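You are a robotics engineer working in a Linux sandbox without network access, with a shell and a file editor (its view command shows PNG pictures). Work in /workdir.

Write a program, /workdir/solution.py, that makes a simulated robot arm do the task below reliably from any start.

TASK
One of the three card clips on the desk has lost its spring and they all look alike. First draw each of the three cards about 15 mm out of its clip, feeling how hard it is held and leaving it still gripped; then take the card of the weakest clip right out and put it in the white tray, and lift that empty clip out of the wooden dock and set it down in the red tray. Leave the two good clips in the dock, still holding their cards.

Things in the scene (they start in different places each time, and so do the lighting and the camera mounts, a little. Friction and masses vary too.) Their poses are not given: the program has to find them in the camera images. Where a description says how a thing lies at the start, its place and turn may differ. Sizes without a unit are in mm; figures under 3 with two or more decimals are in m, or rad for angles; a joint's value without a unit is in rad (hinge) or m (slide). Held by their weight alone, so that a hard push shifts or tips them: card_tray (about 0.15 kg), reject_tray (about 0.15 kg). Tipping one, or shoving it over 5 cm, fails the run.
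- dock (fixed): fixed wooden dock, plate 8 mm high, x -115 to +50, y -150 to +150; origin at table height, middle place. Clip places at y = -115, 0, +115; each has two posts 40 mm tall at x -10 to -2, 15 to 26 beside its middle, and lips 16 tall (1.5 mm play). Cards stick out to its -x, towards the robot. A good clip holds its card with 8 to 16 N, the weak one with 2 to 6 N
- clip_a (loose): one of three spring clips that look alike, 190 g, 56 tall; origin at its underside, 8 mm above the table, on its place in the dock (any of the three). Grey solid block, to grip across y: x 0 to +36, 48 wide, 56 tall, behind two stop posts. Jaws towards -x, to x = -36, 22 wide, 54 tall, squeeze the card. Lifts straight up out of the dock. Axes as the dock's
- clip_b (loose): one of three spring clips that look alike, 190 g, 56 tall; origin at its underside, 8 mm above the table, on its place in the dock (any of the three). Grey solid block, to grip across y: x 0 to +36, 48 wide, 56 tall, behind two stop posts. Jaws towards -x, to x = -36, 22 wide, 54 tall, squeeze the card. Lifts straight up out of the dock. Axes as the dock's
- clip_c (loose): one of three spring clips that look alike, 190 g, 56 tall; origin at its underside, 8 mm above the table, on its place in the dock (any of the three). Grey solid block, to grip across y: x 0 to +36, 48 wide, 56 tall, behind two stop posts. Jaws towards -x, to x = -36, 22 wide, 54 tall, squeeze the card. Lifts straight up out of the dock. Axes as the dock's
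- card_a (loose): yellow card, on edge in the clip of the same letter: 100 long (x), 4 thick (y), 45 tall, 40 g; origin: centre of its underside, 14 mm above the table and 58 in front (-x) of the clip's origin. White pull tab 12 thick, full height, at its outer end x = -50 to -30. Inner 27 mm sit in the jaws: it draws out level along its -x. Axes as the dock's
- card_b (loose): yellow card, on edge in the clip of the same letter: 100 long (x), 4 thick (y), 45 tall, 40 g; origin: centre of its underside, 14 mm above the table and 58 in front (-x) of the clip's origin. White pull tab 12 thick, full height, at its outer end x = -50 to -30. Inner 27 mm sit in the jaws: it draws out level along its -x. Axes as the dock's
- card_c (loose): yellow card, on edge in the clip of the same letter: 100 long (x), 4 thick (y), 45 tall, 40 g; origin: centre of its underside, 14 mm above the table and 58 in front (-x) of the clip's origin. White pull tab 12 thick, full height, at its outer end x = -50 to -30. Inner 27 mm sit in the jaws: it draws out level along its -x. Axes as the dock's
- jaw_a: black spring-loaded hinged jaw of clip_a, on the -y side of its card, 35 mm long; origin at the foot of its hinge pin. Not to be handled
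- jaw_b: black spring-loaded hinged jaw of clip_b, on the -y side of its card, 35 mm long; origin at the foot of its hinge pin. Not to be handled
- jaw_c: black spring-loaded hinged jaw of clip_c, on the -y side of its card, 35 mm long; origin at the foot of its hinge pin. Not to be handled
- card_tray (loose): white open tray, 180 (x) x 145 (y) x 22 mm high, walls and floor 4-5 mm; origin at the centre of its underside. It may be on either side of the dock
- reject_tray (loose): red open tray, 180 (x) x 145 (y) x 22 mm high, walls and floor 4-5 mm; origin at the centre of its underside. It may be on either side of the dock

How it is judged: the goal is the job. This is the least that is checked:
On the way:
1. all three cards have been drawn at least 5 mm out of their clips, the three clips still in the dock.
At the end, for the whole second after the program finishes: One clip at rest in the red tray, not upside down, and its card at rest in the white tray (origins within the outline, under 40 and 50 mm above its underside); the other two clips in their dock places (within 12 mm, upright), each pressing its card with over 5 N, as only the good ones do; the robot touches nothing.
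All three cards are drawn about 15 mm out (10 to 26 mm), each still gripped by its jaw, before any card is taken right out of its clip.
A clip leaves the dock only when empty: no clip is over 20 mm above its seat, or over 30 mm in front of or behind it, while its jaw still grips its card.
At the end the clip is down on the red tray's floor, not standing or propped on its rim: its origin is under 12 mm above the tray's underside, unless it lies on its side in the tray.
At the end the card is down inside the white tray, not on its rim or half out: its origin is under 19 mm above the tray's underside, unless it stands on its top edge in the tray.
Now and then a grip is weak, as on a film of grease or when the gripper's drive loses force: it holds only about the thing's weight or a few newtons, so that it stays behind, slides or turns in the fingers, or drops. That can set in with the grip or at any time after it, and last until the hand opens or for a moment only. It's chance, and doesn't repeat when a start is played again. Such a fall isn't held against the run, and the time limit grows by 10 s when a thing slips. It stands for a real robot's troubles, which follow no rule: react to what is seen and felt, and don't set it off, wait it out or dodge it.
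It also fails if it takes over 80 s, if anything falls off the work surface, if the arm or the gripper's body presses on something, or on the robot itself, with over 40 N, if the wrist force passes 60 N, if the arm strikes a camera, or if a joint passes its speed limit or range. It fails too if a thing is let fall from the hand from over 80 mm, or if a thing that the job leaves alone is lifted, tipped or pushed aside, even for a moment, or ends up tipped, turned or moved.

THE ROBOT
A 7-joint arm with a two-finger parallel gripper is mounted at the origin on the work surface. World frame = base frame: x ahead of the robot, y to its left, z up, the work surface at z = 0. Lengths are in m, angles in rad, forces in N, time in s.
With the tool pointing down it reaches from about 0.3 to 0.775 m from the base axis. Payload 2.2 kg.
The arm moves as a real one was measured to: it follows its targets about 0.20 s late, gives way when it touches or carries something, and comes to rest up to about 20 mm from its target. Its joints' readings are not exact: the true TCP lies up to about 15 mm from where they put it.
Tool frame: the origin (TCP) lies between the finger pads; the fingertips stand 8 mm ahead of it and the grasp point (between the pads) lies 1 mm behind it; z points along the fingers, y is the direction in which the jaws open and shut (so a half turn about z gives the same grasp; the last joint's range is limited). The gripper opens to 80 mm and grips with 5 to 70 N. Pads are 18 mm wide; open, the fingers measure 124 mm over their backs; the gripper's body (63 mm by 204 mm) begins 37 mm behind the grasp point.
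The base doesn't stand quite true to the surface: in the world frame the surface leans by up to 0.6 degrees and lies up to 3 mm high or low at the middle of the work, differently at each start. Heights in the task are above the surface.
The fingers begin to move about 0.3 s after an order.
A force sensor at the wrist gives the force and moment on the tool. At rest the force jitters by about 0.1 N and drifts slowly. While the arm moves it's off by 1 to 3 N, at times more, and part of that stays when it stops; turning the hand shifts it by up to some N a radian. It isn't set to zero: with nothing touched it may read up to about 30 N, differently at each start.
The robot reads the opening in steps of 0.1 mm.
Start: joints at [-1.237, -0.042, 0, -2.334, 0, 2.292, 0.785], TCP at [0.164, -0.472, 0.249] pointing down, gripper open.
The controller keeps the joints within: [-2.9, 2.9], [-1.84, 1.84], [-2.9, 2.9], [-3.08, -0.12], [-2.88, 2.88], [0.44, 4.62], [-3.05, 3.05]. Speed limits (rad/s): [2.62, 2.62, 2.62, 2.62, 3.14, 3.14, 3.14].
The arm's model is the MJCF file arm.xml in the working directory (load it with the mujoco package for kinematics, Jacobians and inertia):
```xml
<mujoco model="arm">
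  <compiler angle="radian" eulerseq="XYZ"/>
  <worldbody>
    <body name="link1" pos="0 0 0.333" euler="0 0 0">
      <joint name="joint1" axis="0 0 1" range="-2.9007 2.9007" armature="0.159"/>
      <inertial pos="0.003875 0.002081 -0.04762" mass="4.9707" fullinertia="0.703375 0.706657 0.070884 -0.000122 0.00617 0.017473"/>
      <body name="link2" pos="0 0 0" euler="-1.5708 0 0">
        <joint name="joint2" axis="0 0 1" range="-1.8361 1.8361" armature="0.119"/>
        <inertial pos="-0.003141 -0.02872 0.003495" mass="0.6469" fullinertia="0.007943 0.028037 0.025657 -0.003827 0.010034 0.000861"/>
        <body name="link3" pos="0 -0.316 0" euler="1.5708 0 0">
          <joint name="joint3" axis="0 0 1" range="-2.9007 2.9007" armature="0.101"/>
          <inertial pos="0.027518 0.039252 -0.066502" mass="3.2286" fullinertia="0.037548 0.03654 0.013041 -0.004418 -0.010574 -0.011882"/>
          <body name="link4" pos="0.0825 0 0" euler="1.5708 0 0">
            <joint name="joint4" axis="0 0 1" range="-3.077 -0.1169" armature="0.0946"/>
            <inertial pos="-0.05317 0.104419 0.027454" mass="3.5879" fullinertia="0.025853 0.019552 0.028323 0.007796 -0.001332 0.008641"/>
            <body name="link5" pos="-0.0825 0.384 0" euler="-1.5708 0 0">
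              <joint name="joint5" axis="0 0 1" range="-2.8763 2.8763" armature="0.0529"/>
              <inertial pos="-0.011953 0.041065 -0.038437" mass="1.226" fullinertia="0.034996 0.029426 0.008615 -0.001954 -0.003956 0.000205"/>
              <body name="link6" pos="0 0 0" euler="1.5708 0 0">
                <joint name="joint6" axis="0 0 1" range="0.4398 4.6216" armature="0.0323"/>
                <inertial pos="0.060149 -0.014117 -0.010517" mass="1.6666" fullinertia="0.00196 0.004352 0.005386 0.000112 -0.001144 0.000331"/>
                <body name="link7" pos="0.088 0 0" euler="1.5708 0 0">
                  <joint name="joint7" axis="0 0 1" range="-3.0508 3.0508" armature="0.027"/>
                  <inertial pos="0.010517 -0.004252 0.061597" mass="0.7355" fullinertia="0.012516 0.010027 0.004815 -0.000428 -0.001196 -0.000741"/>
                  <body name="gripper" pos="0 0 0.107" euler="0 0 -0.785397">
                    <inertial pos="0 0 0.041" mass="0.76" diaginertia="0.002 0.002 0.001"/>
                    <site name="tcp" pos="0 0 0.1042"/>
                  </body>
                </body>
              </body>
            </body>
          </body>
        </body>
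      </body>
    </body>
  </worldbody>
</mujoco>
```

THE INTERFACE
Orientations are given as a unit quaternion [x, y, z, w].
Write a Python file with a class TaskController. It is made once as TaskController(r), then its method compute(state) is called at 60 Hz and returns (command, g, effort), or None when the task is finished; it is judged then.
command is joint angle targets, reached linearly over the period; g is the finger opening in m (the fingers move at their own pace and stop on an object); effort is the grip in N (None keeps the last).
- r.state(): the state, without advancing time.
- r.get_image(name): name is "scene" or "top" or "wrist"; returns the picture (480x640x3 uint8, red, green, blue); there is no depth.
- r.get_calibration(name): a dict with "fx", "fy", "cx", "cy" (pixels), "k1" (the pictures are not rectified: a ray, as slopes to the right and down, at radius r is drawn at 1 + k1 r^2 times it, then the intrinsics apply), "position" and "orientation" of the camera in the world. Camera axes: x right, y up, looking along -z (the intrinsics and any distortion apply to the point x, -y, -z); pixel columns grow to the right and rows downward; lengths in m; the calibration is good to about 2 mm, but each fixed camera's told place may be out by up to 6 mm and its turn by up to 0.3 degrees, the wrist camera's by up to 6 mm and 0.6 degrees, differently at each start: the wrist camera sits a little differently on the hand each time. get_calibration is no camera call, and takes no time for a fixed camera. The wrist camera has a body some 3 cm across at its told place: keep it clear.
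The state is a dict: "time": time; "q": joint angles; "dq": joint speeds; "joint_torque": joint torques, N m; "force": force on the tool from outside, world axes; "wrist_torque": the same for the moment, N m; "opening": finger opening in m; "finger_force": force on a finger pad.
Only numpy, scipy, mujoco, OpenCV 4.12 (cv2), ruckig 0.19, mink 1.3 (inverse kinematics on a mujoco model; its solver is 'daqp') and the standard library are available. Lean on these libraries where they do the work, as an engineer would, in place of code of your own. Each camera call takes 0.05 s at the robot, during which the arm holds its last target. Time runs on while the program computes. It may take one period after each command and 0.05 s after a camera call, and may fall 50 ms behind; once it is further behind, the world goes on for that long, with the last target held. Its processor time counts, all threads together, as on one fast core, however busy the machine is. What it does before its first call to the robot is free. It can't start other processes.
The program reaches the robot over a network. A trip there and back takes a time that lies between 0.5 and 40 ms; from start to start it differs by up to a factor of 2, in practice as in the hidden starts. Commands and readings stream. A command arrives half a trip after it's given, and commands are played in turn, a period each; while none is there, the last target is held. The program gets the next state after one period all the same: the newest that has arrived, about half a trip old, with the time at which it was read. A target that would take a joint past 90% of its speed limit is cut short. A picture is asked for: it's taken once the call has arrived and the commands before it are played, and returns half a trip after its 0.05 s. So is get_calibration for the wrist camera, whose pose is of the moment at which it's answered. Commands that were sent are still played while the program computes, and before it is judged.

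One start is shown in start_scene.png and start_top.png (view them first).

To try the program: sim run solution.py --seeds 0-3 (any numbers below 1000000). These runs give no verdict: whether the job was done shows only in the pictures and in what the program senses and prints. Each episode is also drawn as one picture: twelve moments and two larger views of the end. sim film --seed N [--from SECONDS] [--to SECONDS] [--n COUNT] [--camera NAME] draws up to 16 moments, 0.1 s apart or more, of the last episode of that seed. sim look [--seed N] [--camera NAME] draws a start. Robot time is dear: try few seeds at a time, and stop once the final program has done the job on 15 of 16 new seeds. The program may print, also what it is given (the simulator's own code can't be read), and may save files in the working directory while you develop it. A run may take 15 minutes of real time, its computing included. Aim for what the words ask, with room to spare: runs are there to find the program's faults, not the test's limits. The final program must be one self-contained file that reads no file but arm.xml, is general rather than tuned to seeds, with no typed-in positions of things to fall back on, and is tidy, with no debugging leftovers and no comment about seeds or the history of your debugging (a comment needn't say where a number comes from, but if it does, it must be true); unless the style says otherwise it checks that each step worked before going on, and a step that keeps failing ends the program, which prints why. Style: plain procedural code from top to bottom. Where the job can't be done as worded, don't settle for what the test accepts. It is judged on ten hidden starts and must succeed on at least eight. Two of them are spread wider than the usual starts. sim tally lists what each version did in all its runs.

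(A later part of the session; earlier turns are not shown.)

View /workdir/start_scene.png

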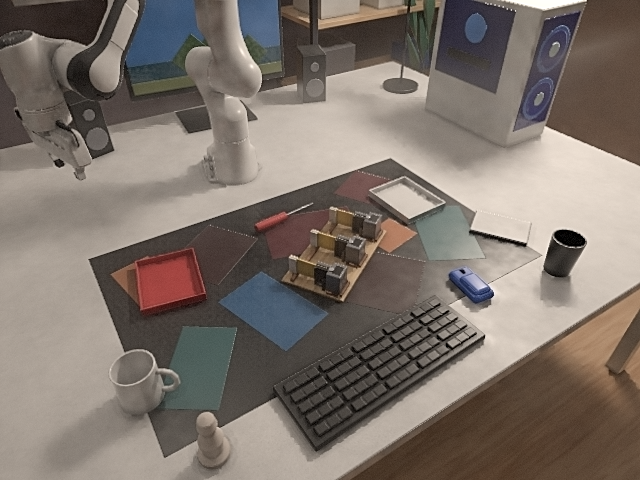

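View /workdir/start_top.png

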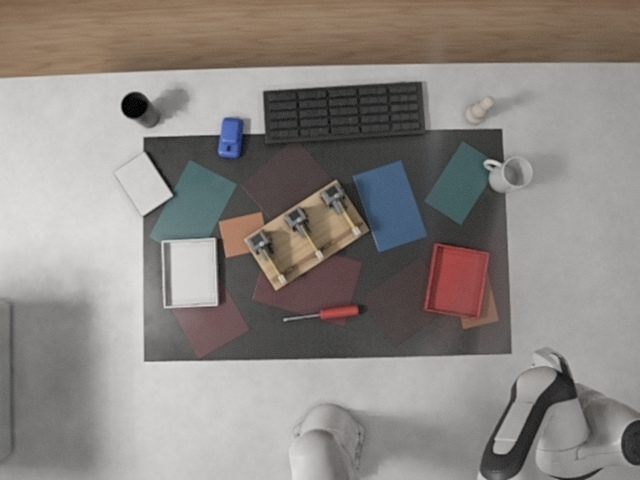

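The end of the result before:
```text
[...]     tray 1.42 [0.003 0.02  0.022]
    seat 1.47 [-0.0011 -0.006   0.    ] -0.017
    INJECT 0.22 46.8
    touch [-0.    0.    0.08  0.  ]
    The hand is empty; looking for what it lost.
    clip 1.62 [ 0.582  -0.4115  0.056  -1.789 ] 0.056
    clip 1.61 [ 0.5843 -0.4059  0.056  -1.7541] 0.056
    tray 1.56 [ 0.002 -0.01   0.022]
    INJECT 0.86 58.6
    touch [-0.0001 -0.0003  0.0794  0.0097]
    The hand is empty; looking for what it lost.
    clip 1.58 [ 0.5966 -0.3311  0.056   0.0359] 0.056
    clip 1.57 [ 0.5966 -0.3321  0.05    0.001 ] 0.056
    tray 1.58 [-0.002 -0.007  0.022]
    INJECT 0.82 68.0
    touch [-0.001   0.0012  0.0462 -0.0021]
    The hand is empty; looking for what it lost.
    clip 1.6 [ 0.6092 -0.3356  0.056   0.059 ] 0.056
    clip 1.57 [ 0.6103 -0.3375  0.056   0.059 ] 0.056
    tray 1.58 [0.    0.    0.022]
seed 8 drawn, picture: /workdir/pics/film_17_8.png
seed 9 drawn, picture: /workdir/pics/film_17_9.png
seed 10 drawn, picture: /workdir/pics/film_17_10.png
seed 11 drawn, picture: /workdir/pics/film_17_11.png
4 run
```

```bash
cd /workdir; cat > dev/a9.py <<'E'
import sys; sys.path[:0]=['.','dev']
from solution import *; import solution as S, pickle,time
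for k in sys.argv[1:]:
  l,V=pickle.load(open(f'dev/log_{k}.pkl','rb')); d=find_on_desk(V[0][2],'wood',DOCK_SIZE,DOCK_TOP); P=[]
  for t,n,v,st in V[2:5]:
    h=tcp_pose(SimpleNamespace(state=st)); P.append(see_docked_card(v,np.r_[to_world(h,[-.015,0,0])[:2],.06,h[3]]).pose)
  P=np.array(P); u=P[2]-P[0]; print(k,'top',d[3].round(3),'row',np.arctan2(-u[0],u[1]).round(3),'cards',P[:,3].round(3),np.linalg.norm(u[:2]).round(4))
E
python dev/a9.py 7531 9676 2782 2691 1632 8058;  python dev/show.py 2691 14 40; cp m2.png m3.png; python dev/show.py 1632 13 99; cp m2.png m4.png; python dev/show.py 8058 14 99; python -c "
import cv2,numpy as np
cv2.imwrite('m2.png',np.vstack([cv2.imread(f) for f in ('m3.png','m4.png','m2.png')]))"; python dev/show.py 2691 26 54; python -c "
import cv2,numpy as np
cv2.imwrite('m5.png',np.vstack([cv2.imread(f) for f in ('m3.png','m4.png')]))"; python dev/show.py 8058 14 99;  python -c "
import cv2,numpy as np
cv2.imwrite('m5.png',np.vstack([cv2.imread(f) for f in ('m5.png','m2.png')]))"; python dev/show.py 2691 26 54
```

View /workdir/m5.png

View /workdir/m1.png

```text
7531 top 0.14 row 0.138 cards [0.167 0.164 0.168] 0.2319
9676 top 0.105 row 0.096 cards [0.134 0.135 0.136] 0.2335
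2782 top 0.009 row -0.002 cards [0.039 0.042 0.04 ] 0.2337
2691 top -0.157 row -0.165 cards [-0.138 -0.137 -0.138] 0.2316
1632 top -0.148 row -0.115 cards [-0.124 -0.121 -0.123] 0.2335
8058 top -0.323 row -0.326 cards [-0.29  -0.289 -0.288] 0.2307
```

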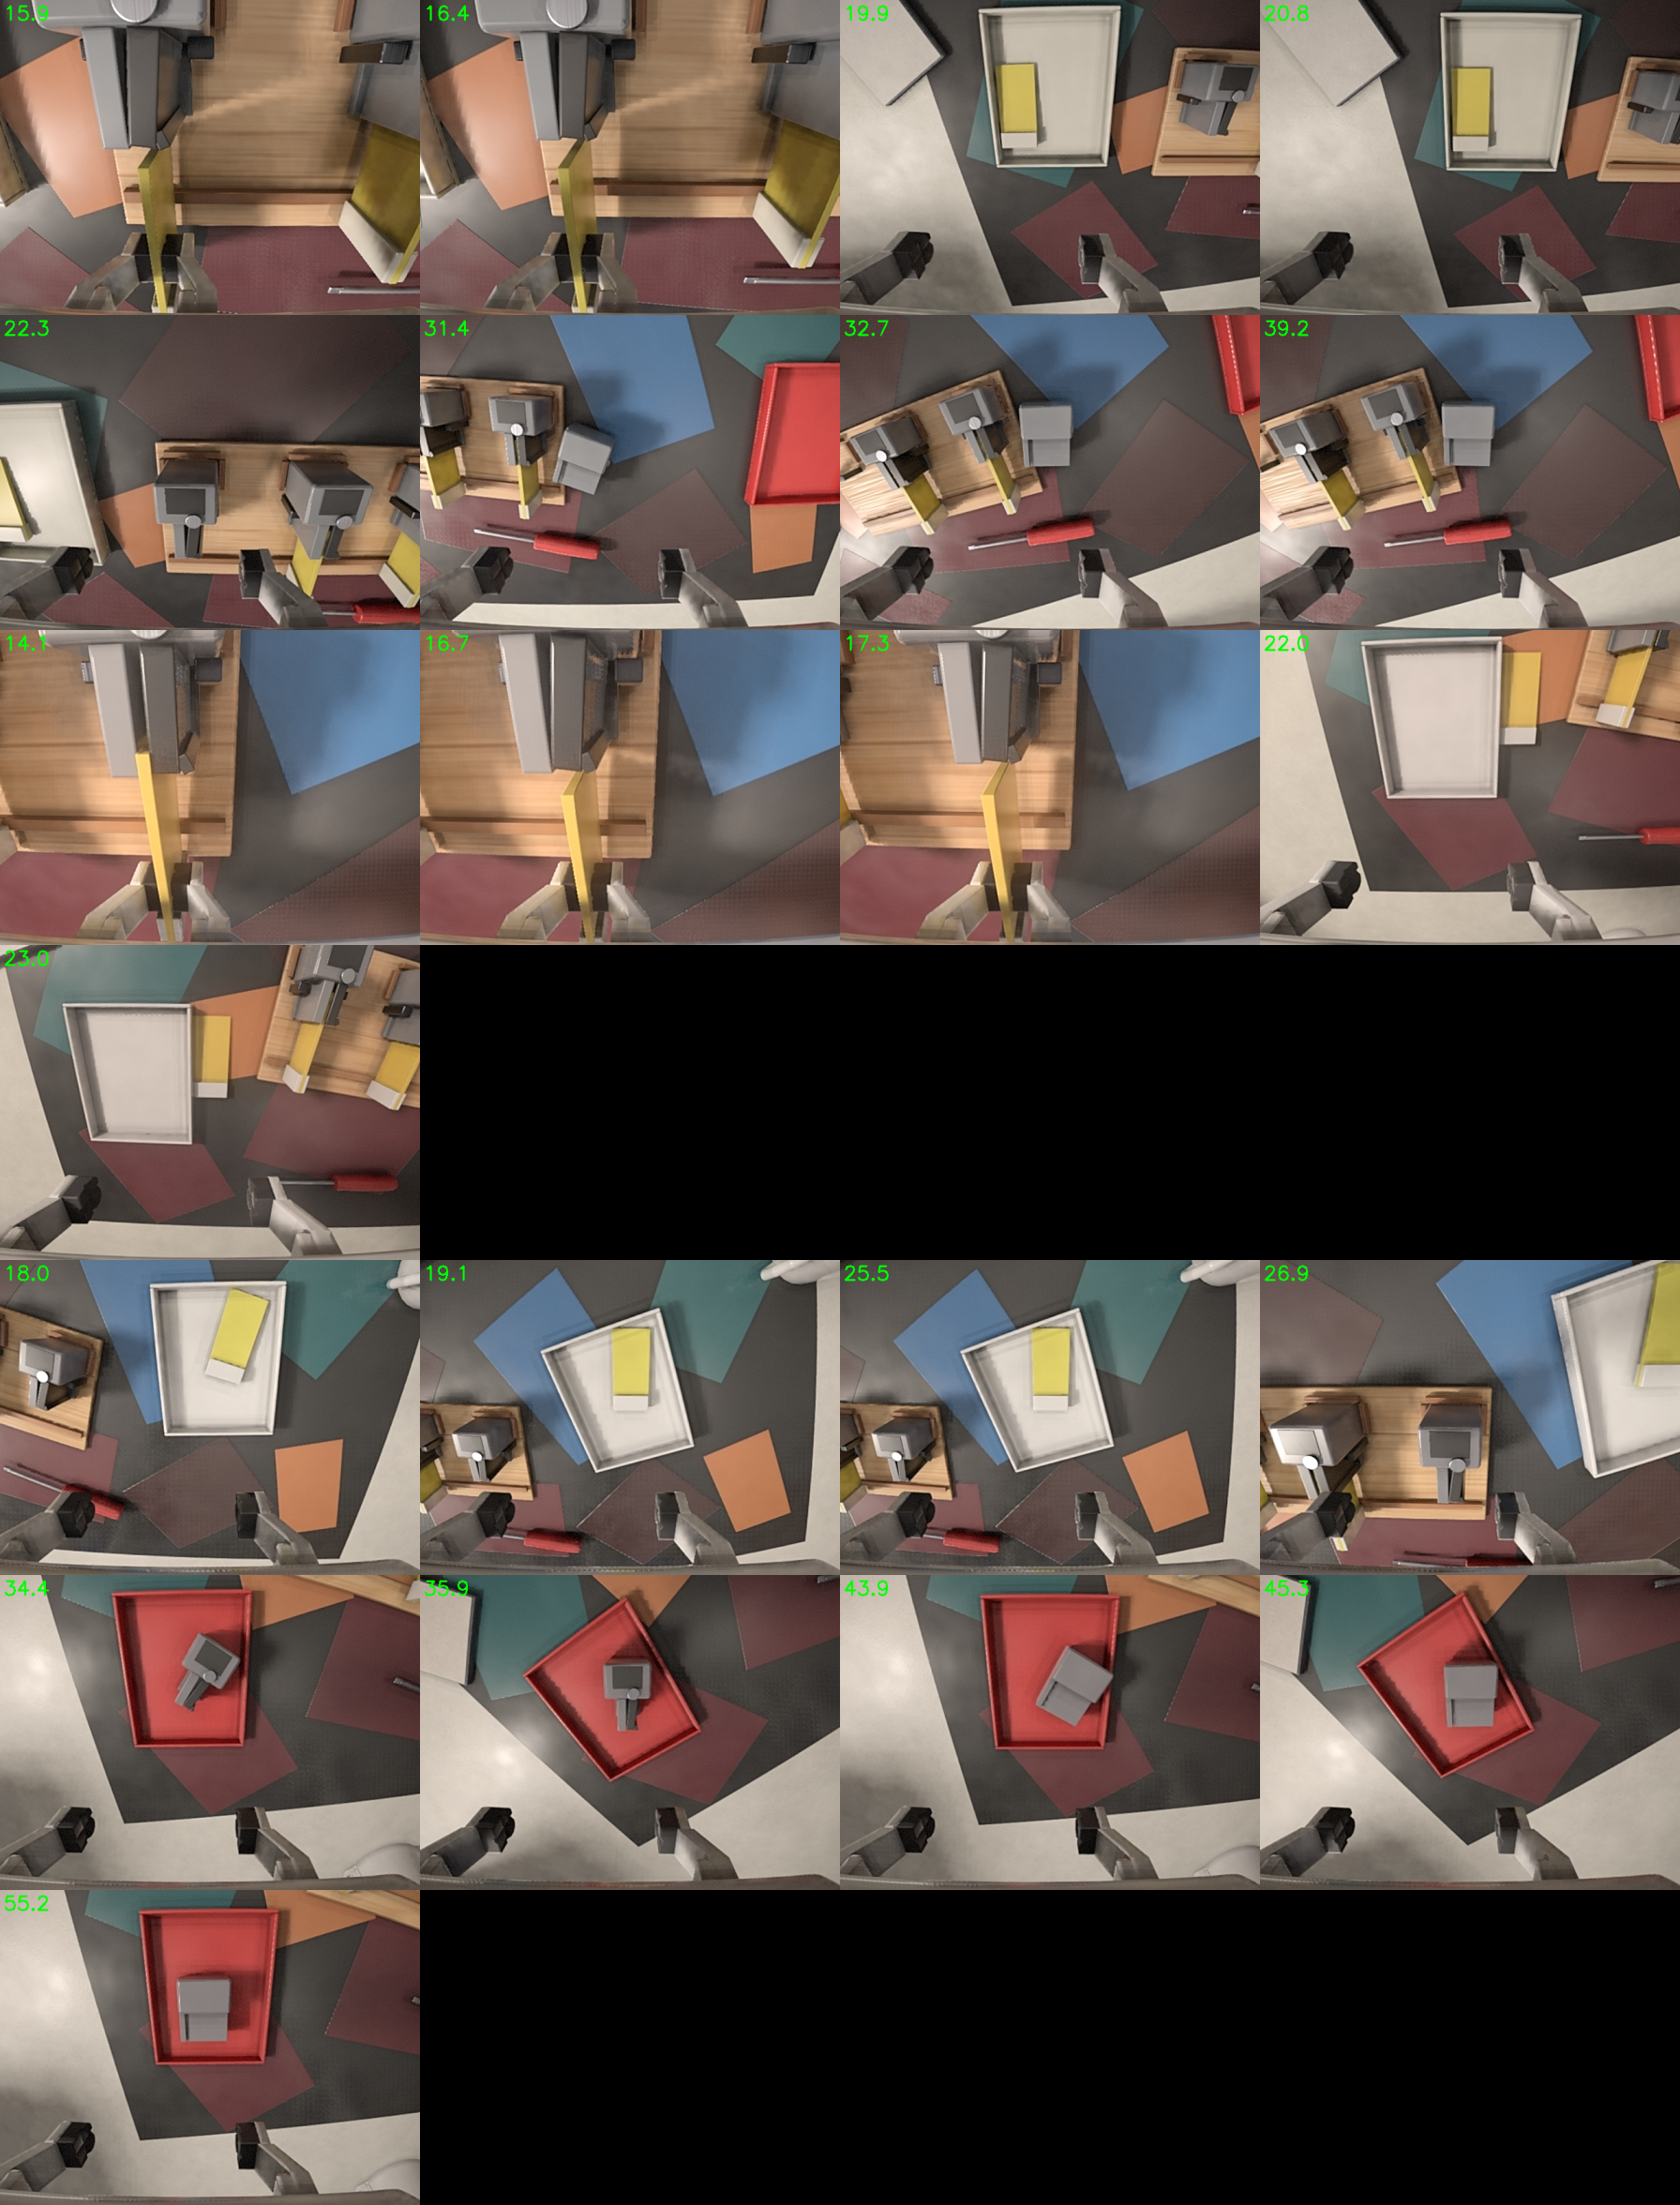

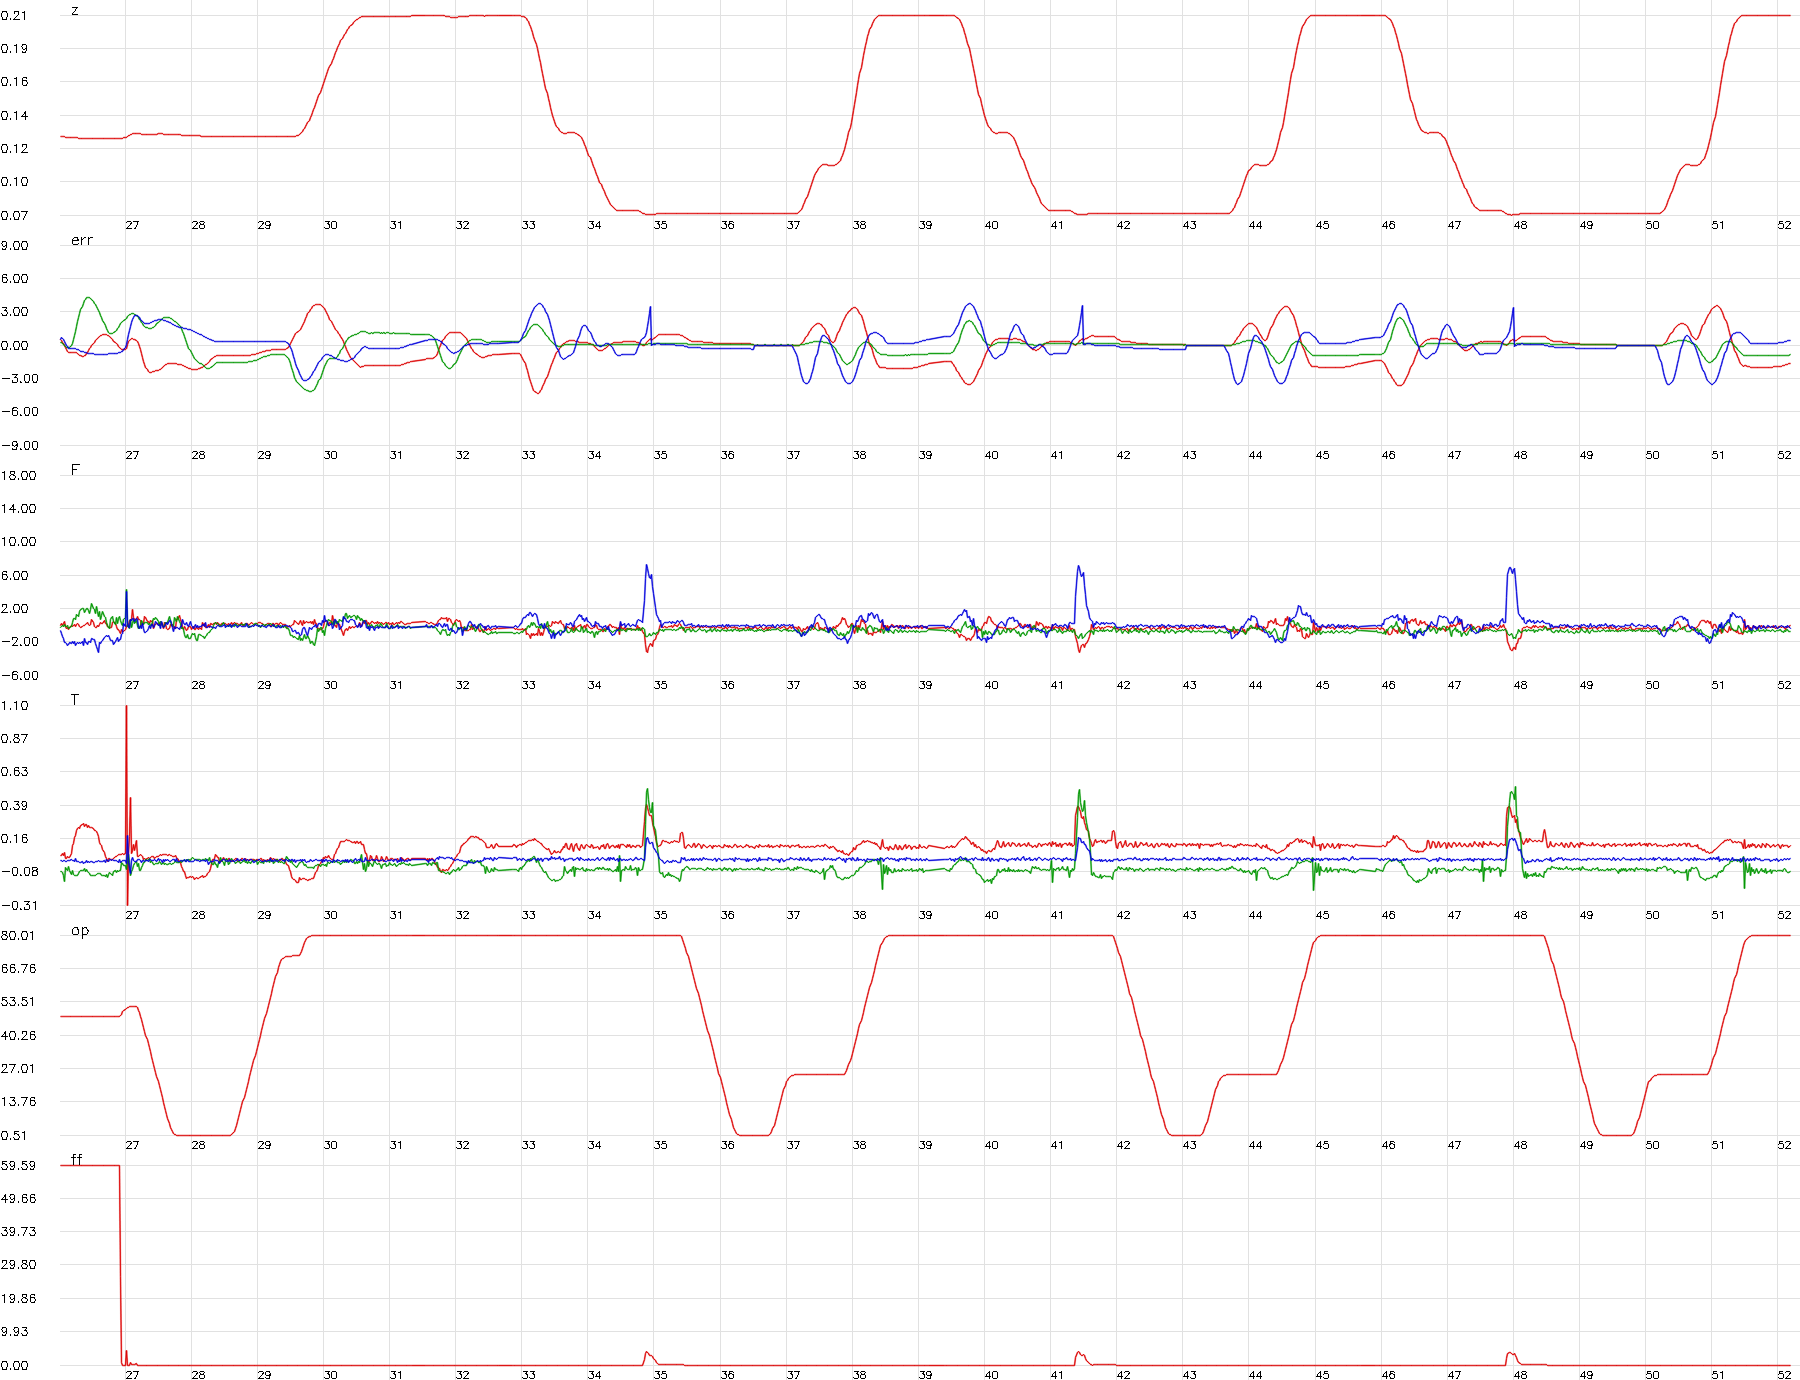

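```bash
cd /workdir; python - <<'E'
import re
s=open('solution.py').read()
s=re.sub(r'\n *print\("(tray|clip|held|out|lifted|touch|loose|seat)",.*','',s)
s=s.replace("REACH = (0.28, 0.78)","REACH = (0.25, 0.81)")
s=s.replace("np.array(TRAY_SIZE) / 2 - 0.002, axis=1)","np.array(TRAY_SIZE) / 2 + 0.001, axis=1)").replace("within a tray's walls, seen","within a tray's outline, seen")
a=s.index('def pick_up'); b=s.index('    yield from close_fingers(bot)\n    if holding(bot) and')
s=s[:a]+'''def pick_up(bot, top, width, z, z_enough):
    """Straddle a thing of some width, feel down towards z and grip. If a finger lands on
    something above z_enough, try with less opening and a little to the front and back."""
    for x, spare in ((0.0, 0.028), (0.0, 0.010), (-0.012, 0.010), (0.012, 0.010)):
        bot.opening = min(width + spare, FULL_OPENING)
        if bot.goal[2] > top[2] + 0.07:
            yield from travel(bot, shifted(top, z=0.07))
        yield from move(bot, shifted(top, x, 0, FINGERTIP + 0.012), NEAR / 1.5, 2 * TOUCH_FORCE)
        if (yield from feel_down(bot, z)):
            yield from move(bot, shifted(bot.goal, z=0.001), FEEL)
        if bot.goal[2] < z_enough:
            break
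        yield from rise(bot, top[2] + FINGERTIP + 0.02, NEAR)
'''+s[b:]
s=s.replace("card.width, z)","card.width, z, card.top[2] + 0.02)").replace("clip.width, z)","clip.width, z, z + 0.012)")
s=s.replace('''def test_card(bot, guess):
    """Draw a card part way out. Returns the card as last seen, with the drag that was felt."""
    card = yield from look_at_card(bot, guess)
''','''def test_card(bot, card):
    """Draw a card part way out. Returns the card as last seen, with the drag that was felt."""
''')
a=s.index('    cards = []\n'); b=s.index('    yield from deliver_card')
s=s[:a]+'''    cards, offsets = [], []
    for guess in guesses:
        untouched = yield from look_at_card(bot, guess + offset)
        offset = np.append((untouched.pose - guess)[:3], 0)
        card = yield from test_card(bot, untouched)
        print(f"Card {len(cards) + 1}: {1000 * card.drawn:.1f} mm out, dragging {card.drag:.1f} N.")
        seat = to_world(guess + offset, [BLOCK_LENGTH / 2 - CARD_END_X, 0, -CARD_TOP])
        card.seat = np.append(seat, untouched.pose[3])   # the surface under the middle of its clip's block
        cards.append(card)
        offsets.append(offset)
    weak, *good = sorted(cards, key=lambda card: card.drag)

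    white_tray, red_tray = white_tray + np.mean(offsets, axis=0), red_tray + np.mean(offsets, axis=0)
'''+s[b:]
s=s.replace("np.arange(-6, 7), 0.012, 0.001)","np.arange(-6, 7), 0.014, 0.001)")
open('solution.py','w').write(s)
s=open('dev/inject.py').read()
s=s.replace("def test_card(bot,guess):","def test_card(bot,c):").replace("abs(guess[0])","abs(c.pose[0])").replace("c=yield from look_at_card(bot,guess); ","yield from wait(bot,.02); ").replace("key=round(tray[1],2)","key=tray[1]>0")
open('dev/inject.py','w').write(s)
E
cat solution.py; awk 'length>120' solution.py
```

```text
"""Find the weak card clip by feel, put its card in the white tray and the clip in the red one.

The job is a chain of generators: every `yield` hands one 60 Hz command to the robot.
A pose is an array [x, y, z, yaw]; the tool always points straight down.
"""
from collections import deque
from itertools import product
from types import SimpleNamespace

import cv2
import mink
import mujoco
import numpy as np
import ruckig
from scipy.spatial.transform import Rotation

cv2.setNumThreads(1)
DT = 1 / 60

# The things (m).
DOCK_SIZE, DOCK_CENTRE_X, DOCK_TOP = (0.165, 0.300), -0.0325, 0.008
SLOTS_Y = (-0.115, 0.0, 0.115)
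CARD_LENGTH, CARD_HEIGHT, CARD_TOP, CARD_END_X = 0.100, 0.045, 0.059, -0.108
CARD_THICKNESS, TAB_THICKNESS, TAB_LENGTH = 0.004, 0.012, 0.020
JAW_LENGTH, JAW_TOP, SEATED_DEPTH = 0.036, 0.062, 0.028
BLOCK_LENGTH, BLOCK_WIDTH, BLOCK_HEIGHT, BLOCK_BEVELS = 0.036, 0.048, 0.056, 0.002
TRAY_SIZE, TRAY_RIM, TRAY_FLOOR = (0.180, 0.145), 0.022, 0.005

# The job (m, m/s, N).
DRAW, DRAW_LEAST = 0.015, 0.0125
CARD_GRIP_DEPTH, CLIP_GRIP_DEPTH = 0.015, 0.022   # TCP below the thing's top
CARD_CARRY_X = 0.045                              # from the card's outer end, near its balance point
HOVER_Z, SEARCH_Z = 0.100, 0.200                  # TCP above the surface
LOOK_BACK = 0.04                                  # wrist camera ahead of a loose thing it looks at
CARRY_Z = 0.085                                   # a carried thing's underside above the surface
FINGERTIP, CARD_OPENING, FULL_OPENING = 0.008, 0.045, 0.080
FAST, NEAR, FEEL, PULL = 0.35, 0.15, 0.035, 0.012
GRIP_FORCE, BUMP_FORCE, TOUCH_FORCE = 60.0, 15.0, 4.0
REACH = (0.25, 0.81)
TRIES = 4

# The arm's own impedance controller and joint friction, identified from its logged torques.
JOINT_STIFFNESS = np.diag([40.0, 30, 50, 25, 35, 25, 10])
JOINT_DAMPING = np.diag([4.0, 6, 5, 5, 3, 2, 1])
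HAND_STIFFNESS = np.diag([400.0] * 3 + [15.0] * 3)
HAND_DAMPING = np.diag([37.0] * 3 + [2.0] * 3)
JOINT_FRICTION = np.array([0.8, 1.1, 0.8, 0.75, 0.5, 0.55, 0.35])
LAG_TICKS = 5

MODEL = mujoco.MjModel.from_xml_path("arm.xml")
DATA = mujoco.MjData(MODEL)
IK_CONFIG = mink.Configuration(MODEL)
IK_TCP = mink.FrameTask("tcp", "site", position_cost=1.0, orientation_cost=1.0)
IK_POSTURE = mink.PostureTask(MODEL, cost=[0, 0, 0.03, 0, 0, 0, 0])
IK_POSTURE.set_target(np.zeros(7))
IK_LIMITS = [mink.ConfigurationLimit(MODEL, min_distance_from_limits=0.08)]


class Failure(Exception):
    """A step kept failing, so the job ends."""


# ---------------------------------------------------------------- geometry

def axes(yaw):
    c, s = np.cos(yaw), np.sin(yaw)
    return np.array([[c, -s, 0], [s, c, 0], [0, 0, 1]])


def to_world(pose, points):
    return pose[:3] + np.asarray(points) @ axes(pose[3]).T


def to_local(pose, points):
    return (np.asarray(points) - pose[:3]) @ axes(pose[3])


def shifted(pose, x=0.0, y=0.0, z=0.0):
    return np.append(to_world(pose, [x, y, z]), pose[3])


def facing_out(pose):
    """The pose or its half turn, whichever has its x axis pointing away from the robot."""
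    bearing = np.arctan2(pose[1], pose[0])
    return np.append(pose[:3], bearing + (pose[3] - bearing + np.pi / 2) % np.pi - np.pi / 2)


def tcp_frame(q):
    DATA.qpos[:] = q
    mujoco.mj_kinematics(MODEL, DATA)
    return DATA.site_xpos[0].copy(), DATA.site_xmat[0].reshape(3, 3).copy()


def tcp_pose(bot):
    position, rotation = tcp_frame(bot.state["q"])
    return np.append(position, np.arctan2(rotation[1, 0], rotation[0, 0]))


def joints_for(pose, q):
    rotation = mink.SO3.from_matrix(axes(pose[3]) @ np.diag([1.0, -1.0, -1.0]))
    IK_TCP.set_target(mink.SE3.from_rotation_and_translation(rotation, pose[:3]))
    IK_CONFIG.update(q)
    for _ in range(2):
        step = mink.solve_ik(IK_CONFIG, [IK_TCP, IK_POSTURE], 1.0, "daqp", damping=1e-6, limits=IK_LIMITS)
        IK_CONFIG.integrate_inplace(step, 1.0)
    return IK_CONFIG.q.copy()


# ---------------------------------------------------------------- motion

def force(bot, ticks=4):
    """Force on the tool since the sensor was last zeroed, averaged over some ticks."""
    return np.mean(list(bot.forces)[-ticks:], axis=0) - bot.force_zero


def zero_force(bot):
    bot.force_zero = bot.force_zero + force(bot, 12)


def holding(bot):
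    width = bot.grip_width
    return bot.opening == 0 and bot.state["opening"] > max(width / 2, width - 0.008, 0.002)


def aim_at(bot, pose):
    """Restart the planned path, at rest, from a pose."""
    bot.goal = pose
    q = joints_for(pose, bot.state["q"])
    bot.path = deque([q] * (LAG_TICKS + 2), maxlen=LAG_TICKS + 2)


def tick(bot):
    """Send one command: the joints for bot.goal, led by what the soft arm needs to get there."""
    if holding(bot):
        bot.last_held = bot.goal
    path = bot.path
    path.append(joints_for(bot.goal, path[-1]))
    speed = (path[-1] - path[-2]) / DT
    acceleration = (path[-1] - 2 * path[-2] + path[-3]) / DT**2
    error = path[1] - bot.state["q"]
    speed_error = (path[1] - path[0]) / DT - bot.state["dq"]
    bot.integral = np.clip(bot.integral + 2.5 * DT * error, -0.06, 0.06)

    DATA.qpos[:] = path[-1]
    mujoco.mj_forward(MODEL, DATA)
    hand, tcp, inertial = np.zeros((6, 7)), np.zeros((3, 7)), np.zeros(7)
    mujoco.mj_jacBody(MODEL, DATA, hand[:3], hand[3:], MODEL.nbody - 1)
    mujoco.mj_jacSite(MODEL, DATA, tcp, None, 0)
    mujoco.mj_mulM(MODEL, DATA, inertial, np.clip(acceleration, -6, 6))
    torque = (inertial + (JOINT_DAMPING + hand.T @ HAND_DAMPING @ hand) @ speed
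              + 0.7 * JOINT_FRICTION * np.clip((error + 0.15 * speed) / 0.002, -1, 1)
              - tcp.T @ bot.load)
    lead = np.linalg.solve(JOINT_STIFFNESS + hand.T @ HAND_STIFFNESS @ hand, torque)
    command = path[-1] + lead + 0.8 * error + 0.05 * speed_error + bot.integral
    yield np.clip(command, *MODEL.jnt_range.T), bot.opening, GRIP_FORCE


def wait(bot, seconds):
    for _ in range(round(seconds / DT)):
        yield from tick(bot)


def straight_line(start, end, speed):
    """Poses, one per tick, from rest to rest."""
    request, trajectory = ruckig.InputParameter(4), ruckig.Trajectory(4)
    request.current_position, request.target_position = list(start), list(end)
    request.max_velocity = [speed] * 3 + [1.2]
    request.max_acceleration = [0.8] * 3 + [3.0]
    request.max_jerk = [6.0] * 3 + [20.0]
    request.synchronization = ruckig.Synchronization.Phase
    ruckig.Ruckig(4).calculate(request, trajectory)
    times = np.minimum(np.arange(DT, trajectory.duration + 2 * DT, DT), trajectory.duration)
    return [np.array(trajectory.at_time(t)[0]) for t in times]


def move(bot, pose, speed=FAST, limit=BUMP_FORCE):
    """Move straight to a pose. Returns False if stopped by a force over the limit,
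    or by losing a thing that is being lowered."""
    start_force = force(bot)
    lowering = holding(bot) and pose[2] < bot.goal[2] - 0.01
    for goal in straight_line(bot.goal, pose, speed):
        bot.goal = goal
        yield from tick(bot)
        if np.linalg.norm(force(bot, 3) - start_force) > limit or (lowering and not holding(bot)):
            aim_at(bot, tcp_pose(bot))
            return False
    return True


def settle(bot):
    yield from wait(bot, 0.2)
    for _ in range(30):
        if np.linalg.norm(tcp_pose(bot)[:3] - bot.goal[:3]) < 0.0015 and np.abs(bot.state["dq"]).max() < 0.015:
            return
        yield from tick(bot)


def travel(bot, pose, speed=FAST):
    """Move through what should be free space, going up and over anything that is met."""
    for lift in (0.0, 0.03, 0.06):
        if lift:
            yield from settle(bot)
            yield from move(bot, shifted(bot.goal, z=0.03), NEAR, 2 * BUMP_FORCE)
        if (yield from move(bot, shifted(pose, z=lift), speed)):
            return
    raise Failure("the hand keeps running into something")


def rise(bot, z, speed=FAST):
    if z > bot.goal[2]:
        yield from travel(bot, shifted(bot.goal, z=z - bot.goal[2]), speed)


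def feel_down(bot, z):
    """Lower the hand slowly towards a height. Returns whether something was touched on the way."""
    yield from wait(bot, 0.15)
    return not (yield from move(bot, shifted(bot.goal, z=z - bot.goal[2]), FEEL, TOUCH_FORCE))


def close_fingers(bot):
    """Close until the fingers stop, then accept the place the grip has drawn the hand to."""
    bot.opening, bot.grip_width = 0.0, np.inf
    yield from wait(bot, 0.2)
    zero_force(bot)
    yield from wait(bot, 0.25)
    for _ in range(15):
        before = bot.state["opening"]
        yield from wait(bot, 0.1)
        if abs(bot.state["opening"] - before) < 0.0003:
            break
    aim_at(bot, np.append(tcp_pose(bot)[:3], bot.goal[3]))
    bot.grip_width, bot.last_held = bot.state["opening"], bot.goal
    return bot.grip_width


def open_fingers(bot, opening):
    bot.opening = min(opening, FULL_OPENING)
    for _ in range(90):
        yield from tick(bot)
        if bot.state["opening"] > bot.opening - 0.005:
            return
    raise Failure("the fingers do not open")


def pull(bot, distance):
    """Draw the hand back along its -x. Returns the drag felt at each tick of the way."""
    start, ahead = bot.goal, axes(bot.goal[3])[:, 0]
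    poses = straight_line(start, shifted(start, x=-distance), PULL)
    drags = []
    for goal in poses + [poses[-1]] * 60:
        bot.goal = goal
        yield from tick(bot)
        drag, gone = force(bot) @ ahead, (start - tcp_pose(bot))[:3] @ ahead
        bot.load = bot.load + 0.2 * (0.8 * drag * ahead - bot.load)
        if gone > 0.25 * distance:
            drags.append(drag)
        if gone > distance - 0.001 or np.linalg.norm(force(bot)) > 35:
            break
    bot.load = np.zeros(3)
    bot.integral = 0.5 * bot.integral
    aim_at(bot, np.append(tcp_pose(bot)[:3], start[3]))
    return drags


# ---------------------------------------------------------------- vision

def fixed_view(bot, name):
    lens = bot.robot.get_calibration(name)
    return SimpleNamespace(image=bot.robot.get_image(name), lens=lens, position=np.array(lens["position"]),
                           rotation=Rotation.from_quat(lens["orientation"]).as_matrix())


def read_wrist_mount(bot):
    bot.lens = bot.robot.get_calibration("wrist")
    position, rotation = tcp_frame(bot.robot.state()["q"])
    bot.mount_position = rotation.T @ (bot.lens["position"] - position)
    bot.mount_rotation = rotation.T @ Rotation.from_quat(bot.lens["orientation"]).as_matrix()


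def wrist_view(bot):
    image = bot.robot.get_image("wrist")
    bot.state = bot.robot.state()
    position, rotation = tcp_frame(bot.state["q"])
    return SimpleNamespace(image=image, lens=bot.lens, position=position + rotation @ bot.mount_position,
                           rotation=rotation @ bot.mount_rotation)


def to_pixels(lens, x, y, z):
    """Column and row of a point given in the camera's axes."""
    right, down = x / -z, y / z
    bulge = 1 + lens["k1"] * np.minimum(right**2 + down**2, 3.0)
    return lens["cx"] + lens["fx"] * bulge * right, lens["cy"] + lens["fy"] * bulge * down


def project(view, points):
    return np.stack(to_pixels(view.lens, *((points - view.position) @ view.rotation).T), axis=-1)


def plan_image(view, pose, xs, ys):
    """The picture redrawn on the level plane through a pose: rows follow xs, columns ys."""
    origin = (pose[:3] - view.position) @ view.rotation
    ahead, left, _ = axes(pose[3]).T @ view.rotation
    points = [np.add.outer(np.float32(origin[i] + ahead[i] * xs), np.float32(left[i] * ys)) for i in range(3)]
    columns, rows = to_pixels(view.lens, *points)
    return np.float32(cv2.remap(view.image, np.float32(columns), np.float32(rows), cv2.INTER_LINEAR))


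def yellowness(image):
    red, green, blue = np.moveaxis(image.astype(np.float32), -1, 0)
    return np.maximum(green - blue - np.abs(red - green), 0) / (green + 30)


def colour_mask(image, colour):
    hue, saturation, value = np.moveaxis(cv2.cvtColor(image / 255, cv2.COLOR_RGB2HSV), -1, 0)
    if colour == "wood":
        return (hue > 22) & (hue < 65) & (saturation > 0.2) & (value > 0.25)
    if colour == "red":
        return ((hue > 340) | (hue < 15)) & (saturation * value > 0.23)
    return (saturation < 0.2) & (value > {"white": 0.45, "grey": 0.3}[colour])


def fit_rectangle(view, colour, size, pose, reach, cell):
    """Score and pose of the best rectangle that is turned like a pose and lies within reach of it."""
    span = np.arange(-reach - max(size) / 2 - 0.02, reach + max(size) / 2 + 0.02, cell)
    image = plan_image(view, pose, span, span)
    mask = colour_mask(image, colour).astype(np.float32)
    half = [round(side / 2 / cell) for side in size]
    rows, columns = 2 * half[0] + 1, 2 * half[1] + 1
    band = 2 * round(0.015 / cell)
    inside = cv2.blur(mask, (columns, rows))
    share = rows * columns / ((rows + band) * (columns + band))
    around = (cv2.blur(mask, (columns + band, rows + band)) - share * inside) / (1 - share)
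    sides = []
    for axis, window in enumerate([(columns, 1), (1, rows)]):
        steps = cv2.morphologyEx(image, cv2.MORPH_GRADIENT, np.ones((1, 3) if axis else (3, 1)))
        edge = cv2.blur(np.minimum(cv2.transform(steps, np.ones((1, 3))) / 90, 1), window)
        sides += [np.roll(edge, sign * half[axis], axis) for sign in (-1, 1)]
    score = inside - 0.3 * around + 0.4 * np.mean(sides, axis=0) + 0.4 * np.min(sides, axis=0)

    def distance(point):
        x, y, _ = to_local(pose, point[:3])
        return np.hypot(span[:, None] - x, span - y)

    from_base = distance(np.zeros(3))
    score[(from_base < REACH[0]) | (from_base > REACH[1]) | (distance(pose) > reach)] = 0
    _, best, _, (column, row) = cv2.minMaxLoc(score)
    return best, shifted(pose, span[row], span[column])


def best_fit(view, colour, size, pose, turns, reach, cell):
    """The best of fit_rectangle over some turns (in degrees) of the pose."""
    return max((fit_rectangle(view, colour, size, pose + [0, 0, 0, turn], reach, cell)
                for turn in np.radians(turns)), key=lambda fit: fit[0])


def find_on_desk(view, colour, size, height):
    """Pose, at surface height, of the dock or a tray."""
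    middle = np.array([np.mean(REACH), 0, height, 0])
    _, rough = best_fit(view, colour, size, middle, np.arange(-90, 90, 5), 0.6, 0.006)
    score, pose = best_fit(view, colour, size, rough, np.arange(-4, 4.1, 0.5), 0.012, 0.0025)
    if score < 0.9:
        raise Failure(f"no {colour} rectangle of {size[0]} x {size[1]} m in the top picture")
    return facing_out(shifted(pose, z=-height))


def see_tray(view, colour, tray):
    """The tray's pose, corrected if this picture shows it well: a falling thing may have shifted it."""
    score, rim = best_fit(view, colour, TRAY_SIZE, shifted(tray, z=TRAY_RIM), np.arange(-15, 16, 3), 0.07, 0.0025)
    return shifted(rim, z=-TRAY_RIM) if score > 1.15 else tray


def over_tray(tray, points):
    """Which points are within a tray's outline, seen from above."""
< truncated lines 374-469 >
...= cv2.morphologyEx(mask, cv2.MORPH_OPEN, np.ones((2, 2)))
        mask = cv2.morphologyEx(mask, cv2.MORPH_CLOSE, np.ones((7, 7)))
        contours, _ = cv2.findContours(mask, cv2.RETR_EXTERNAL, cv2.CHAIN_APPROX_SIMPLE)
        patches = [np.float32(span[contour[:, 0, ::-1]]) for contour in contours if cv2.contourArea(contour) > 150]
        if not patches:
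            return None
        patch = max(patches, key=lambda patch: cv2.contourArea(patch) / (0.03**2 + np.sum(patch.mean(axis=0)**2)))
        centre, (length, width), angle = cv2.minAreaRect(patch)
        if length < width:
            length, width, angle = width, length, angle + 90
        top = facing_out(shifted(plane, *centre) + [0, 0, 0, np.radians(angle)])
        return SimpleNamespace(top=top, ends=np.array([-length, length]) / 2, width=width, flat=height < CARD_HEIGHT)

    card = outline(TAB_THICKNESS)
    if card is None:
        return None
    if card.width < 0.025:
        return outline(CARD_HEIGHT + TRAY_FLOOR)
    for end, sign in enumerate((-1, 1)):   # an evenly white patch beyond the yellow may be the tab
        xs = card.ends[end] + sign * np.arange(0.003, TAB_LENGTH - 0.002, 0.001)
        patch = plan_image(view, card.top, xs, np.arange(-0.015, 0.015, 0.001)).mean(axis=2)
        if patch.min() > max(0.8 * patch.max(), 100):
            card.ends[end] = xs[-1]
    return card


def fit_block_face(view, pose, width, turns, reach, cell):
    size = (BLOCK_LENGTH - BLOCK_BEVELS, width - BLOCK_BEVELS)
    return best_fit(view, "grey", size, pose, turns, reach, cell)


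def clip_at(top, width, height):
    """A clip, given its block's upper face. The jaws may stick out from either end."""
    ends = np.array([-1, 1]) * (BLOCK_LENGTH / 2 + JAW_LENGTH)
    return SimpleNamespace(top=facing_out(top), ends=ends, width=width, height=height)


def see_loose_clip(view, near):
    """The clip around a place on the surface, upright or on its side, or None."""
    fits = []
    for width, height in ((BLOCK_WIDTH, BLOCK_HEIGHT), (BLOCK_HEIGHT, BLOCK_WIDTH)):
        plane = shifted(near, z=height + TRAY_FLOOR)
        _, rough = fit_block_face(view, plane, width, np.arange(-90, 90, 7.5), 0.15, 0.002)
        ray = np.append((rough[:3] - view.position) / (rough[2] - view.position[2]), 0)
        for lift in (0.0, -0.006, 0.006, 0.014):
            score, top = fit_block_face(view, rough + lift * ray, width, (-4, -2, 0, 2, 4), 0.005, 0.001)
            fits.append((score - 5 * abs(lift), clip_at(top, width, height)))
    score, clip = max(fits, key=lambda fit: fit[0])
    return clip if score > 1.05 else None


# ---------------------------------------------------------------- testing the cards

def look_at_card(bot, guess):
    """Hover over a docked card and measure it, shifting the viewpoint if it is not seen clearly."""
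    for x, y, z in ((0, 0, 0), (0.015, 0.01, 0.02), (0.02, -0.01, 0.04), (-0.01, 0.01, 0.04)):
        yield from travel(bot, shifted(guess, TAB_LENGTH / 2 + x, y, HOVER_Z - CARD_TOP + z))
        yield from settle(bot)
        seen = see_docked_card(wrist_view(bot), guess)
        if seen:
            return seen
    raise Failure("a card cannot be seen in its clip")


def grip_docked_card(bot, card, x, thickness):
    """Grip a card from above, x from its outer end. Returns whether the fingers closed on it."""
    yield from travel(bot, shifted(card, x, 0, 0.025), NEAR)
    if not (yield from move(bot, shifted(card, x, 0, -CARD_GRIP_DEPTH), NEAR, 10.0)):
        return False
    yield from settle(bot)
    return abs((yield from close_fingers(bot)) - thickness) < 0.0025


def centre_camera(bot, card):
    """A gripped card is midway between the fingers: any offset seen is the camera mount's error."""
    seen = see_held_card(bot)
    if seen and 0.0007 < abs(seen[0]) < 0.009:
        bot.mount_position[1] += seen[0]
        yield from move(bot, shifted(bot.goal, y=to_local(bot.goal, card[:3])[1] - seen[0]), FEEL)


def test_card(bot, card):
    """Draw a card part way out. Returns the card as last seen, with the drag that was felt."""
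    felt = []
    for _ in range(TRIES):
        before, drags = card.drawn, []
        if (yield from grip_docked_card(bot, card.pose, TAB_LENGTH / 2, TAB_THICKNESS)):
            yield from centre_camera(bot, card.pose)
            drags = yield from pull(bot, max(DRAW - before, 0.004) + 0.0015)
        yield from open_fingers(bot, CARD_OPENING)
        card = yield from look_at_card(bot, shifted(card.pose, x=min(before - DRAW, 0)))
        if drags and card.drawn - before > 0.003:   # else the drag was that of the fingers sliding
            felt.append(np.percentile(drags, 70))
        if felt and card.drawn > DRAW_LEAST:
            card.drag = max(felt)
            return card
        print(f"The card is only {1000 * card.drawn:.0f} mm out; gripping it again.")
    raise Failure("a card could not be drawn")


# ---------------------------------------------------------------- moving things to the trays

def regrip_card(bot, pose):
    """Renew the grip at a pose close by, opening too little for the card to fall over."""
    print("The card slipped; gripping it again.")
    yield from open_fingers(bot, TAB_THICKNESS + 0.004)
    yield from move(bot, pose, FEEL, 2 * TOUCH_FORCE)
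    yield from close_fingers(bot)


def take_card_out(bot, card):
    """Draw the card clear of its jaws and lift it a little, checking that it comes along."""
    for _ in range(TRIES):
        card = yield from look_at_card(bot, card.pose)
        if (yield from grip_docked_card(bot, card.pose, CARD_CARRY_X, CARD_THICKNESS)):
            break
        yield from open_fingers(bot, CARD_OPENING)
    else:
        raise Failure("the weak clip's card could not be gripped")

    to_go = SEATED_DEPTH - card.drawn + 0.010
    for _ in range(TRIES):
        yield from pull(bot, to_go)
        seen = see_held_card(bot)
        if not seen:
            return
        to_go = seen[1] - (CARD_LENGTH - CARD_CARRY_X)   # how far the card stayed behind
        if to_go < 0.005:
            break
        yield from regrip_card(bot, shifted(bot.goal, x=to_go))
    else:
        raise Failure("the card does not come out of its clip")

    low = bot.goal
    for _ in range(TRIES):
        yield from travel(bot, shifted(low, z=0.012), NEAR)
        yield from wait(bot, 0.1)
        lifted = see_held_card(bot)
        if not lifted or (abs(lifted[0] - seen[0]) < 0.0013 and bot.state["finger_force"] > GRIP_FORCE / 2):
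            return
        yield from move(bot, low, FEEL, TOUCH_FORCE)
        yield from regrip_card(bot, low)
        seen = see_held_card(bot) or seen
    raise Failure("the card keeps slipping as it is lifted")


def pick_up(bot, top, width, z, z_enough):
    """Straddle a thing of some width, feel down towards z and grip. If a finger lands on
    something above z_enough, try with less opening and a little to the front and back."""
    for x, spare in ((0.0, 0.028), (0.0, 0.010), (-0.012, 0.010), (0.012, 0.010)):
        bot.opening = min(width + spare, FULL_OPENING)
        if bot.goal[2] > top[2] + 0.07:
            yield from travel(bot, shifted(top, z=0.07))
        yield from move(bot, shifted(top, x, 0, FINGERTIP + 0.012), NEAR / 1.5, 2 * TOUCH_FORCE)
        if (yield from feel_down(bot, z)):
            yield from move(bot, shifted(bot.goal, z=0.001), FEEL)
        if bot.goal[2] < z_enough:
            break
        yield from rise(bot, top[2] + FINGERTIP + 0.02, NEAR)
    yield from close_fingers(bot)
    if holding(bot) and bot.state["finger_force"] < GRIP_FORCE / 2:
        print("The grip is weak; gripping again.")
        yield from open_fingers(bot, bot.grip_width + 0.012)
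        yield from close_fingers(bot)


def carry(bot, tray, drop):
    """Set the held thing, which reaches `drop` below the TCP, on a tray's floor and let go.
    Returns the place on the surface where it left the hand, there or on the way."""
    on_floor = shifted(tray, z=TRAY_FLOOR + drop)
    high = shifted(tray, z=CARRY_Z + drop)
    if holding(bot):
        yield from rise(bot, high[2], NEAR)
    if holding(bot):
        yield from travel(bot, high)
    if holding(bot):
        yield from move(bot, shifted(on_floor, z=0.03), NEAR, 2 * TOUCH_FORCE)
    for _ in range(2):   # a touch well above the floor is confirmed before letting go
        if holding(bot) and bot.goal[2] > on_floor[2] + 0.008:
            yield from feel_down(bot, on_floor[2] - 0.025)
    if not holding(bot):
        print("The hand is empty; looking for what it lost.")
    yield from open_fingers(bot, bot.grip_width + 0.024)
    yield from rise(bot, tray[2] + HOVER_Z)
    return np.array([*bot.last_held[:2], tray[2], bot.goal[3]])


def look_down(bot, place):
    """A wide wrist picture from almost straight above a place on the surface."""
    bot.opening = FULL_OPENING
    yield from travel(bot, shifted(place, LOOK_BACK - bot.mount_position[0], bot.mount_position[1], SEARCH_Z))
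    yield from settle(bot)
    return wrist_view(bot)


def find_loose(bot, place, docked, name):
    """Search around a place for the loose "card" or "clip", ending with a look from straight above it."""
    for x, y in ((0, 0), (0, 0.12), (0, -0.12), (0.1, 0), (-0.05, 0)):
        near = shifted(place, x, y)
        for last_look in (False, False, True):
            view = yield from look_down(bot, near)
            masked = without_docked(view, docked)
            thing = see_loose_card(masked, near, docked) if name == "card" else see_loose_clip(masked, near)
            if thing is None:
                break
            off_x, off_y, _ = to_local(thing.top, view.position)
            if last_look or np.hypot(off_x - LOOK_BACK, off_y) < 0.025:
                return thing, view
            near = np.array([*thing.top[:2], place[2], thing.top[3]])
    raise Failure(f"the {name} cannot be found")


def card_grip_spots(card, trays):
    """Spots along a loose card where the fingers would not close on a tray's wall as well."""
    span = card.width / 2 + 0.014
    between_fingers = [[x, y, 0] for x in (-0.009, 0.009) for y in (-span, span)]
    spots = [shifted(card.top, x) for x in (0.0, -0.015, 0.015, -0.03, 0.03)]
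    return [spot for spot in spots
            if all(len(set(over_tray(tray, to_world(spot, between_fingers)))) == 1 for tray in trays)]


def deliver_card(bot, weak, good, tray, other_tray):
    yield from take_card_out(bot, weak)
    drop = CARD_HEIGHT - CARD_GRIP_DEPTH
    for attempt in range(TRIES + 1):
        place = yield from carry(bot, tray, drop)
        card, view = yield from find_loose(bot, place, good, "card")
        tray = see_tray(view, "white", tray)
        if lies_in_tray(tray, card):
            return
        spots = card_grip_spots(card, (tray, other_tray))
        if not spots:
            raise Failure("the card lies along a tray's wall, where it cannot be gripped")
        if attempt < TRIES:
            z = tray[2] - 0.005 if card.flat else card.top[2] - CARD_GRIP_DEPTH
            drop = FINGERTIP if card.flat else CARD_HEIGHT - CARD_GRIP_DEPTH
            yield from pick_up(bot, spots[attempt % len(spots)], card.width, z, card.top[2] + 0.02)
    raise Failure("the card could not be put in the white tray")


def look_at_seat(bot, seat):
    """The clip as it stands in its place in the dock, or None if it is not there."""
    bot.opening = FULL_OPENING
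    yield from travel(bot, shifted(seat, z=HOVER_Z + 0.02))
    yield from settle(bot)
    expected = shifted(seat, z=DOCK_TOP + BLOCK_HEIGHT)
    score, top = fit_block_face(wrist_view(bot), expected, BLOCK_WIDTH, np.arange(-6, 7), 0.014, 0.001)
    return clip_at(top, BLOCK_WIDTH, BLOCK_HEIGHT) if score > 1.0 else None


def deliver_clip(bot, weak, good, tray):
    place = weak.seat
    for attempt in range(TRIES + 1):
        clip = None
        if np.linalg.norm((place - weak.seat)[:2]) < 0.015:
            clip = yield from look_at_seat(bot, weak.seat)
        if clip is None:
            clip, view = yield from find_loose(bot, place, good, "clip")
            tray = see_tray(view, "red", tray)
            if lies_in_tray(tray, clip):
                return
        if attempt < TRIES:
            z = max(clip.top[2] - CLIP_GRIP_DEPTH, tray[2] + TRAY_RIM + FINGERTIP + 0.004)   # above tray walls
            yield from pick_up(bot, clip.top, clip.width, z, z + 0.012)
            place = yield from carry(bot, tray, clip.height - CLIP_GRIP_DEPTH)
    raise Failure("the clip could not be put in the red tray")


# ---------------------------------------------------------------- the job

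def job(bot):
    aim_at(bot, tcp_pose(bot))
    read_wrist_mount(bot)
    top = fixed_view(bot, "top")
    dock = shifted(find_on_desk(top, "wood", DOCK_SIZE, DOCK_TOP), x=-DOCK_CENTRE_X)
    white_tray = find_on_desk(top, "white", TRAY_SIZE, TRAY_RIM)
    red_tray = find_on_desk(top, "red", TRAY_SIZE, TRAY_RIM)

    # The first card, seen from the wrist, shows how far the top camera and the arm disagree.
    bot.opening = CARD_OPENING
    guesses = [shifted(dock, CARD_END_X, y, CARD_TOP) for y in SLOTS_Y]
    yield from travel(bot, shifted(guesses[0], 0.025, 0, 0.085))
    yield from settle(bot)
    seen = see_docked_card(wrist_view(bot), guesses[0])
    offset = np.append((seen.pose - guesses[0])[:3], 0) if seen else np.zeros(4)

    cards, offsets = [], []
    for guess in guesses:
        untouched = yield from look_at_card(bot, guess + offset)
        offset = np.append((untouched.pose - guess)[:3], 0)
        card = yield from test_card(bot, untouched)
        print(f"Card {len(cards) + 1}: {1000 * card.drawn:.1f} mm out, dragging {card.drag:.1f} N.")
        seat = to_world(guess + offset, [BLOCK_LENGTH / 2 - CARD_END_X, 0, -CARD_TOP])
        card.seat = np.append(seat, untouched.pose[3])   # the surface under the middle of its clip's block
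        cards.append(card)
        offsets.append(offset)
    weak, *good = sorted(cards, key=lambda card: card.drag)

    white_tray, red_tray = white_tray + np.mean(offsets, axis=0), red_tray + np.mean(offsets, axis=0)
    yield from deliver_card(bot, weak, good, white_tray, red_tray)
    yield from deliver_clip(bot, weak, good, red_tray)
    print("Done: the weak clip is in the red tray and its card in the white tray.")


class TaskController:
    def __init__(self, robot):
        self.bot = SimpleNamespace(robot=robot, state=None, opening=FULL_OPENING, grip_width=np.inf,
                                   forces=deque(maxlen=12), force_zero=np.zeros(3),
                                   integral=np.zeros(7), load=np.zeros(3))
        self.steps = job(self.bot)

    def compute(self, state):
        self.bot.state = state
        self.bot.forces.append(state["force"])
        try:
            return next(self.steps, None)
        except Failure as failure:
            print(f"Stopped: {failure}")
            return None
```

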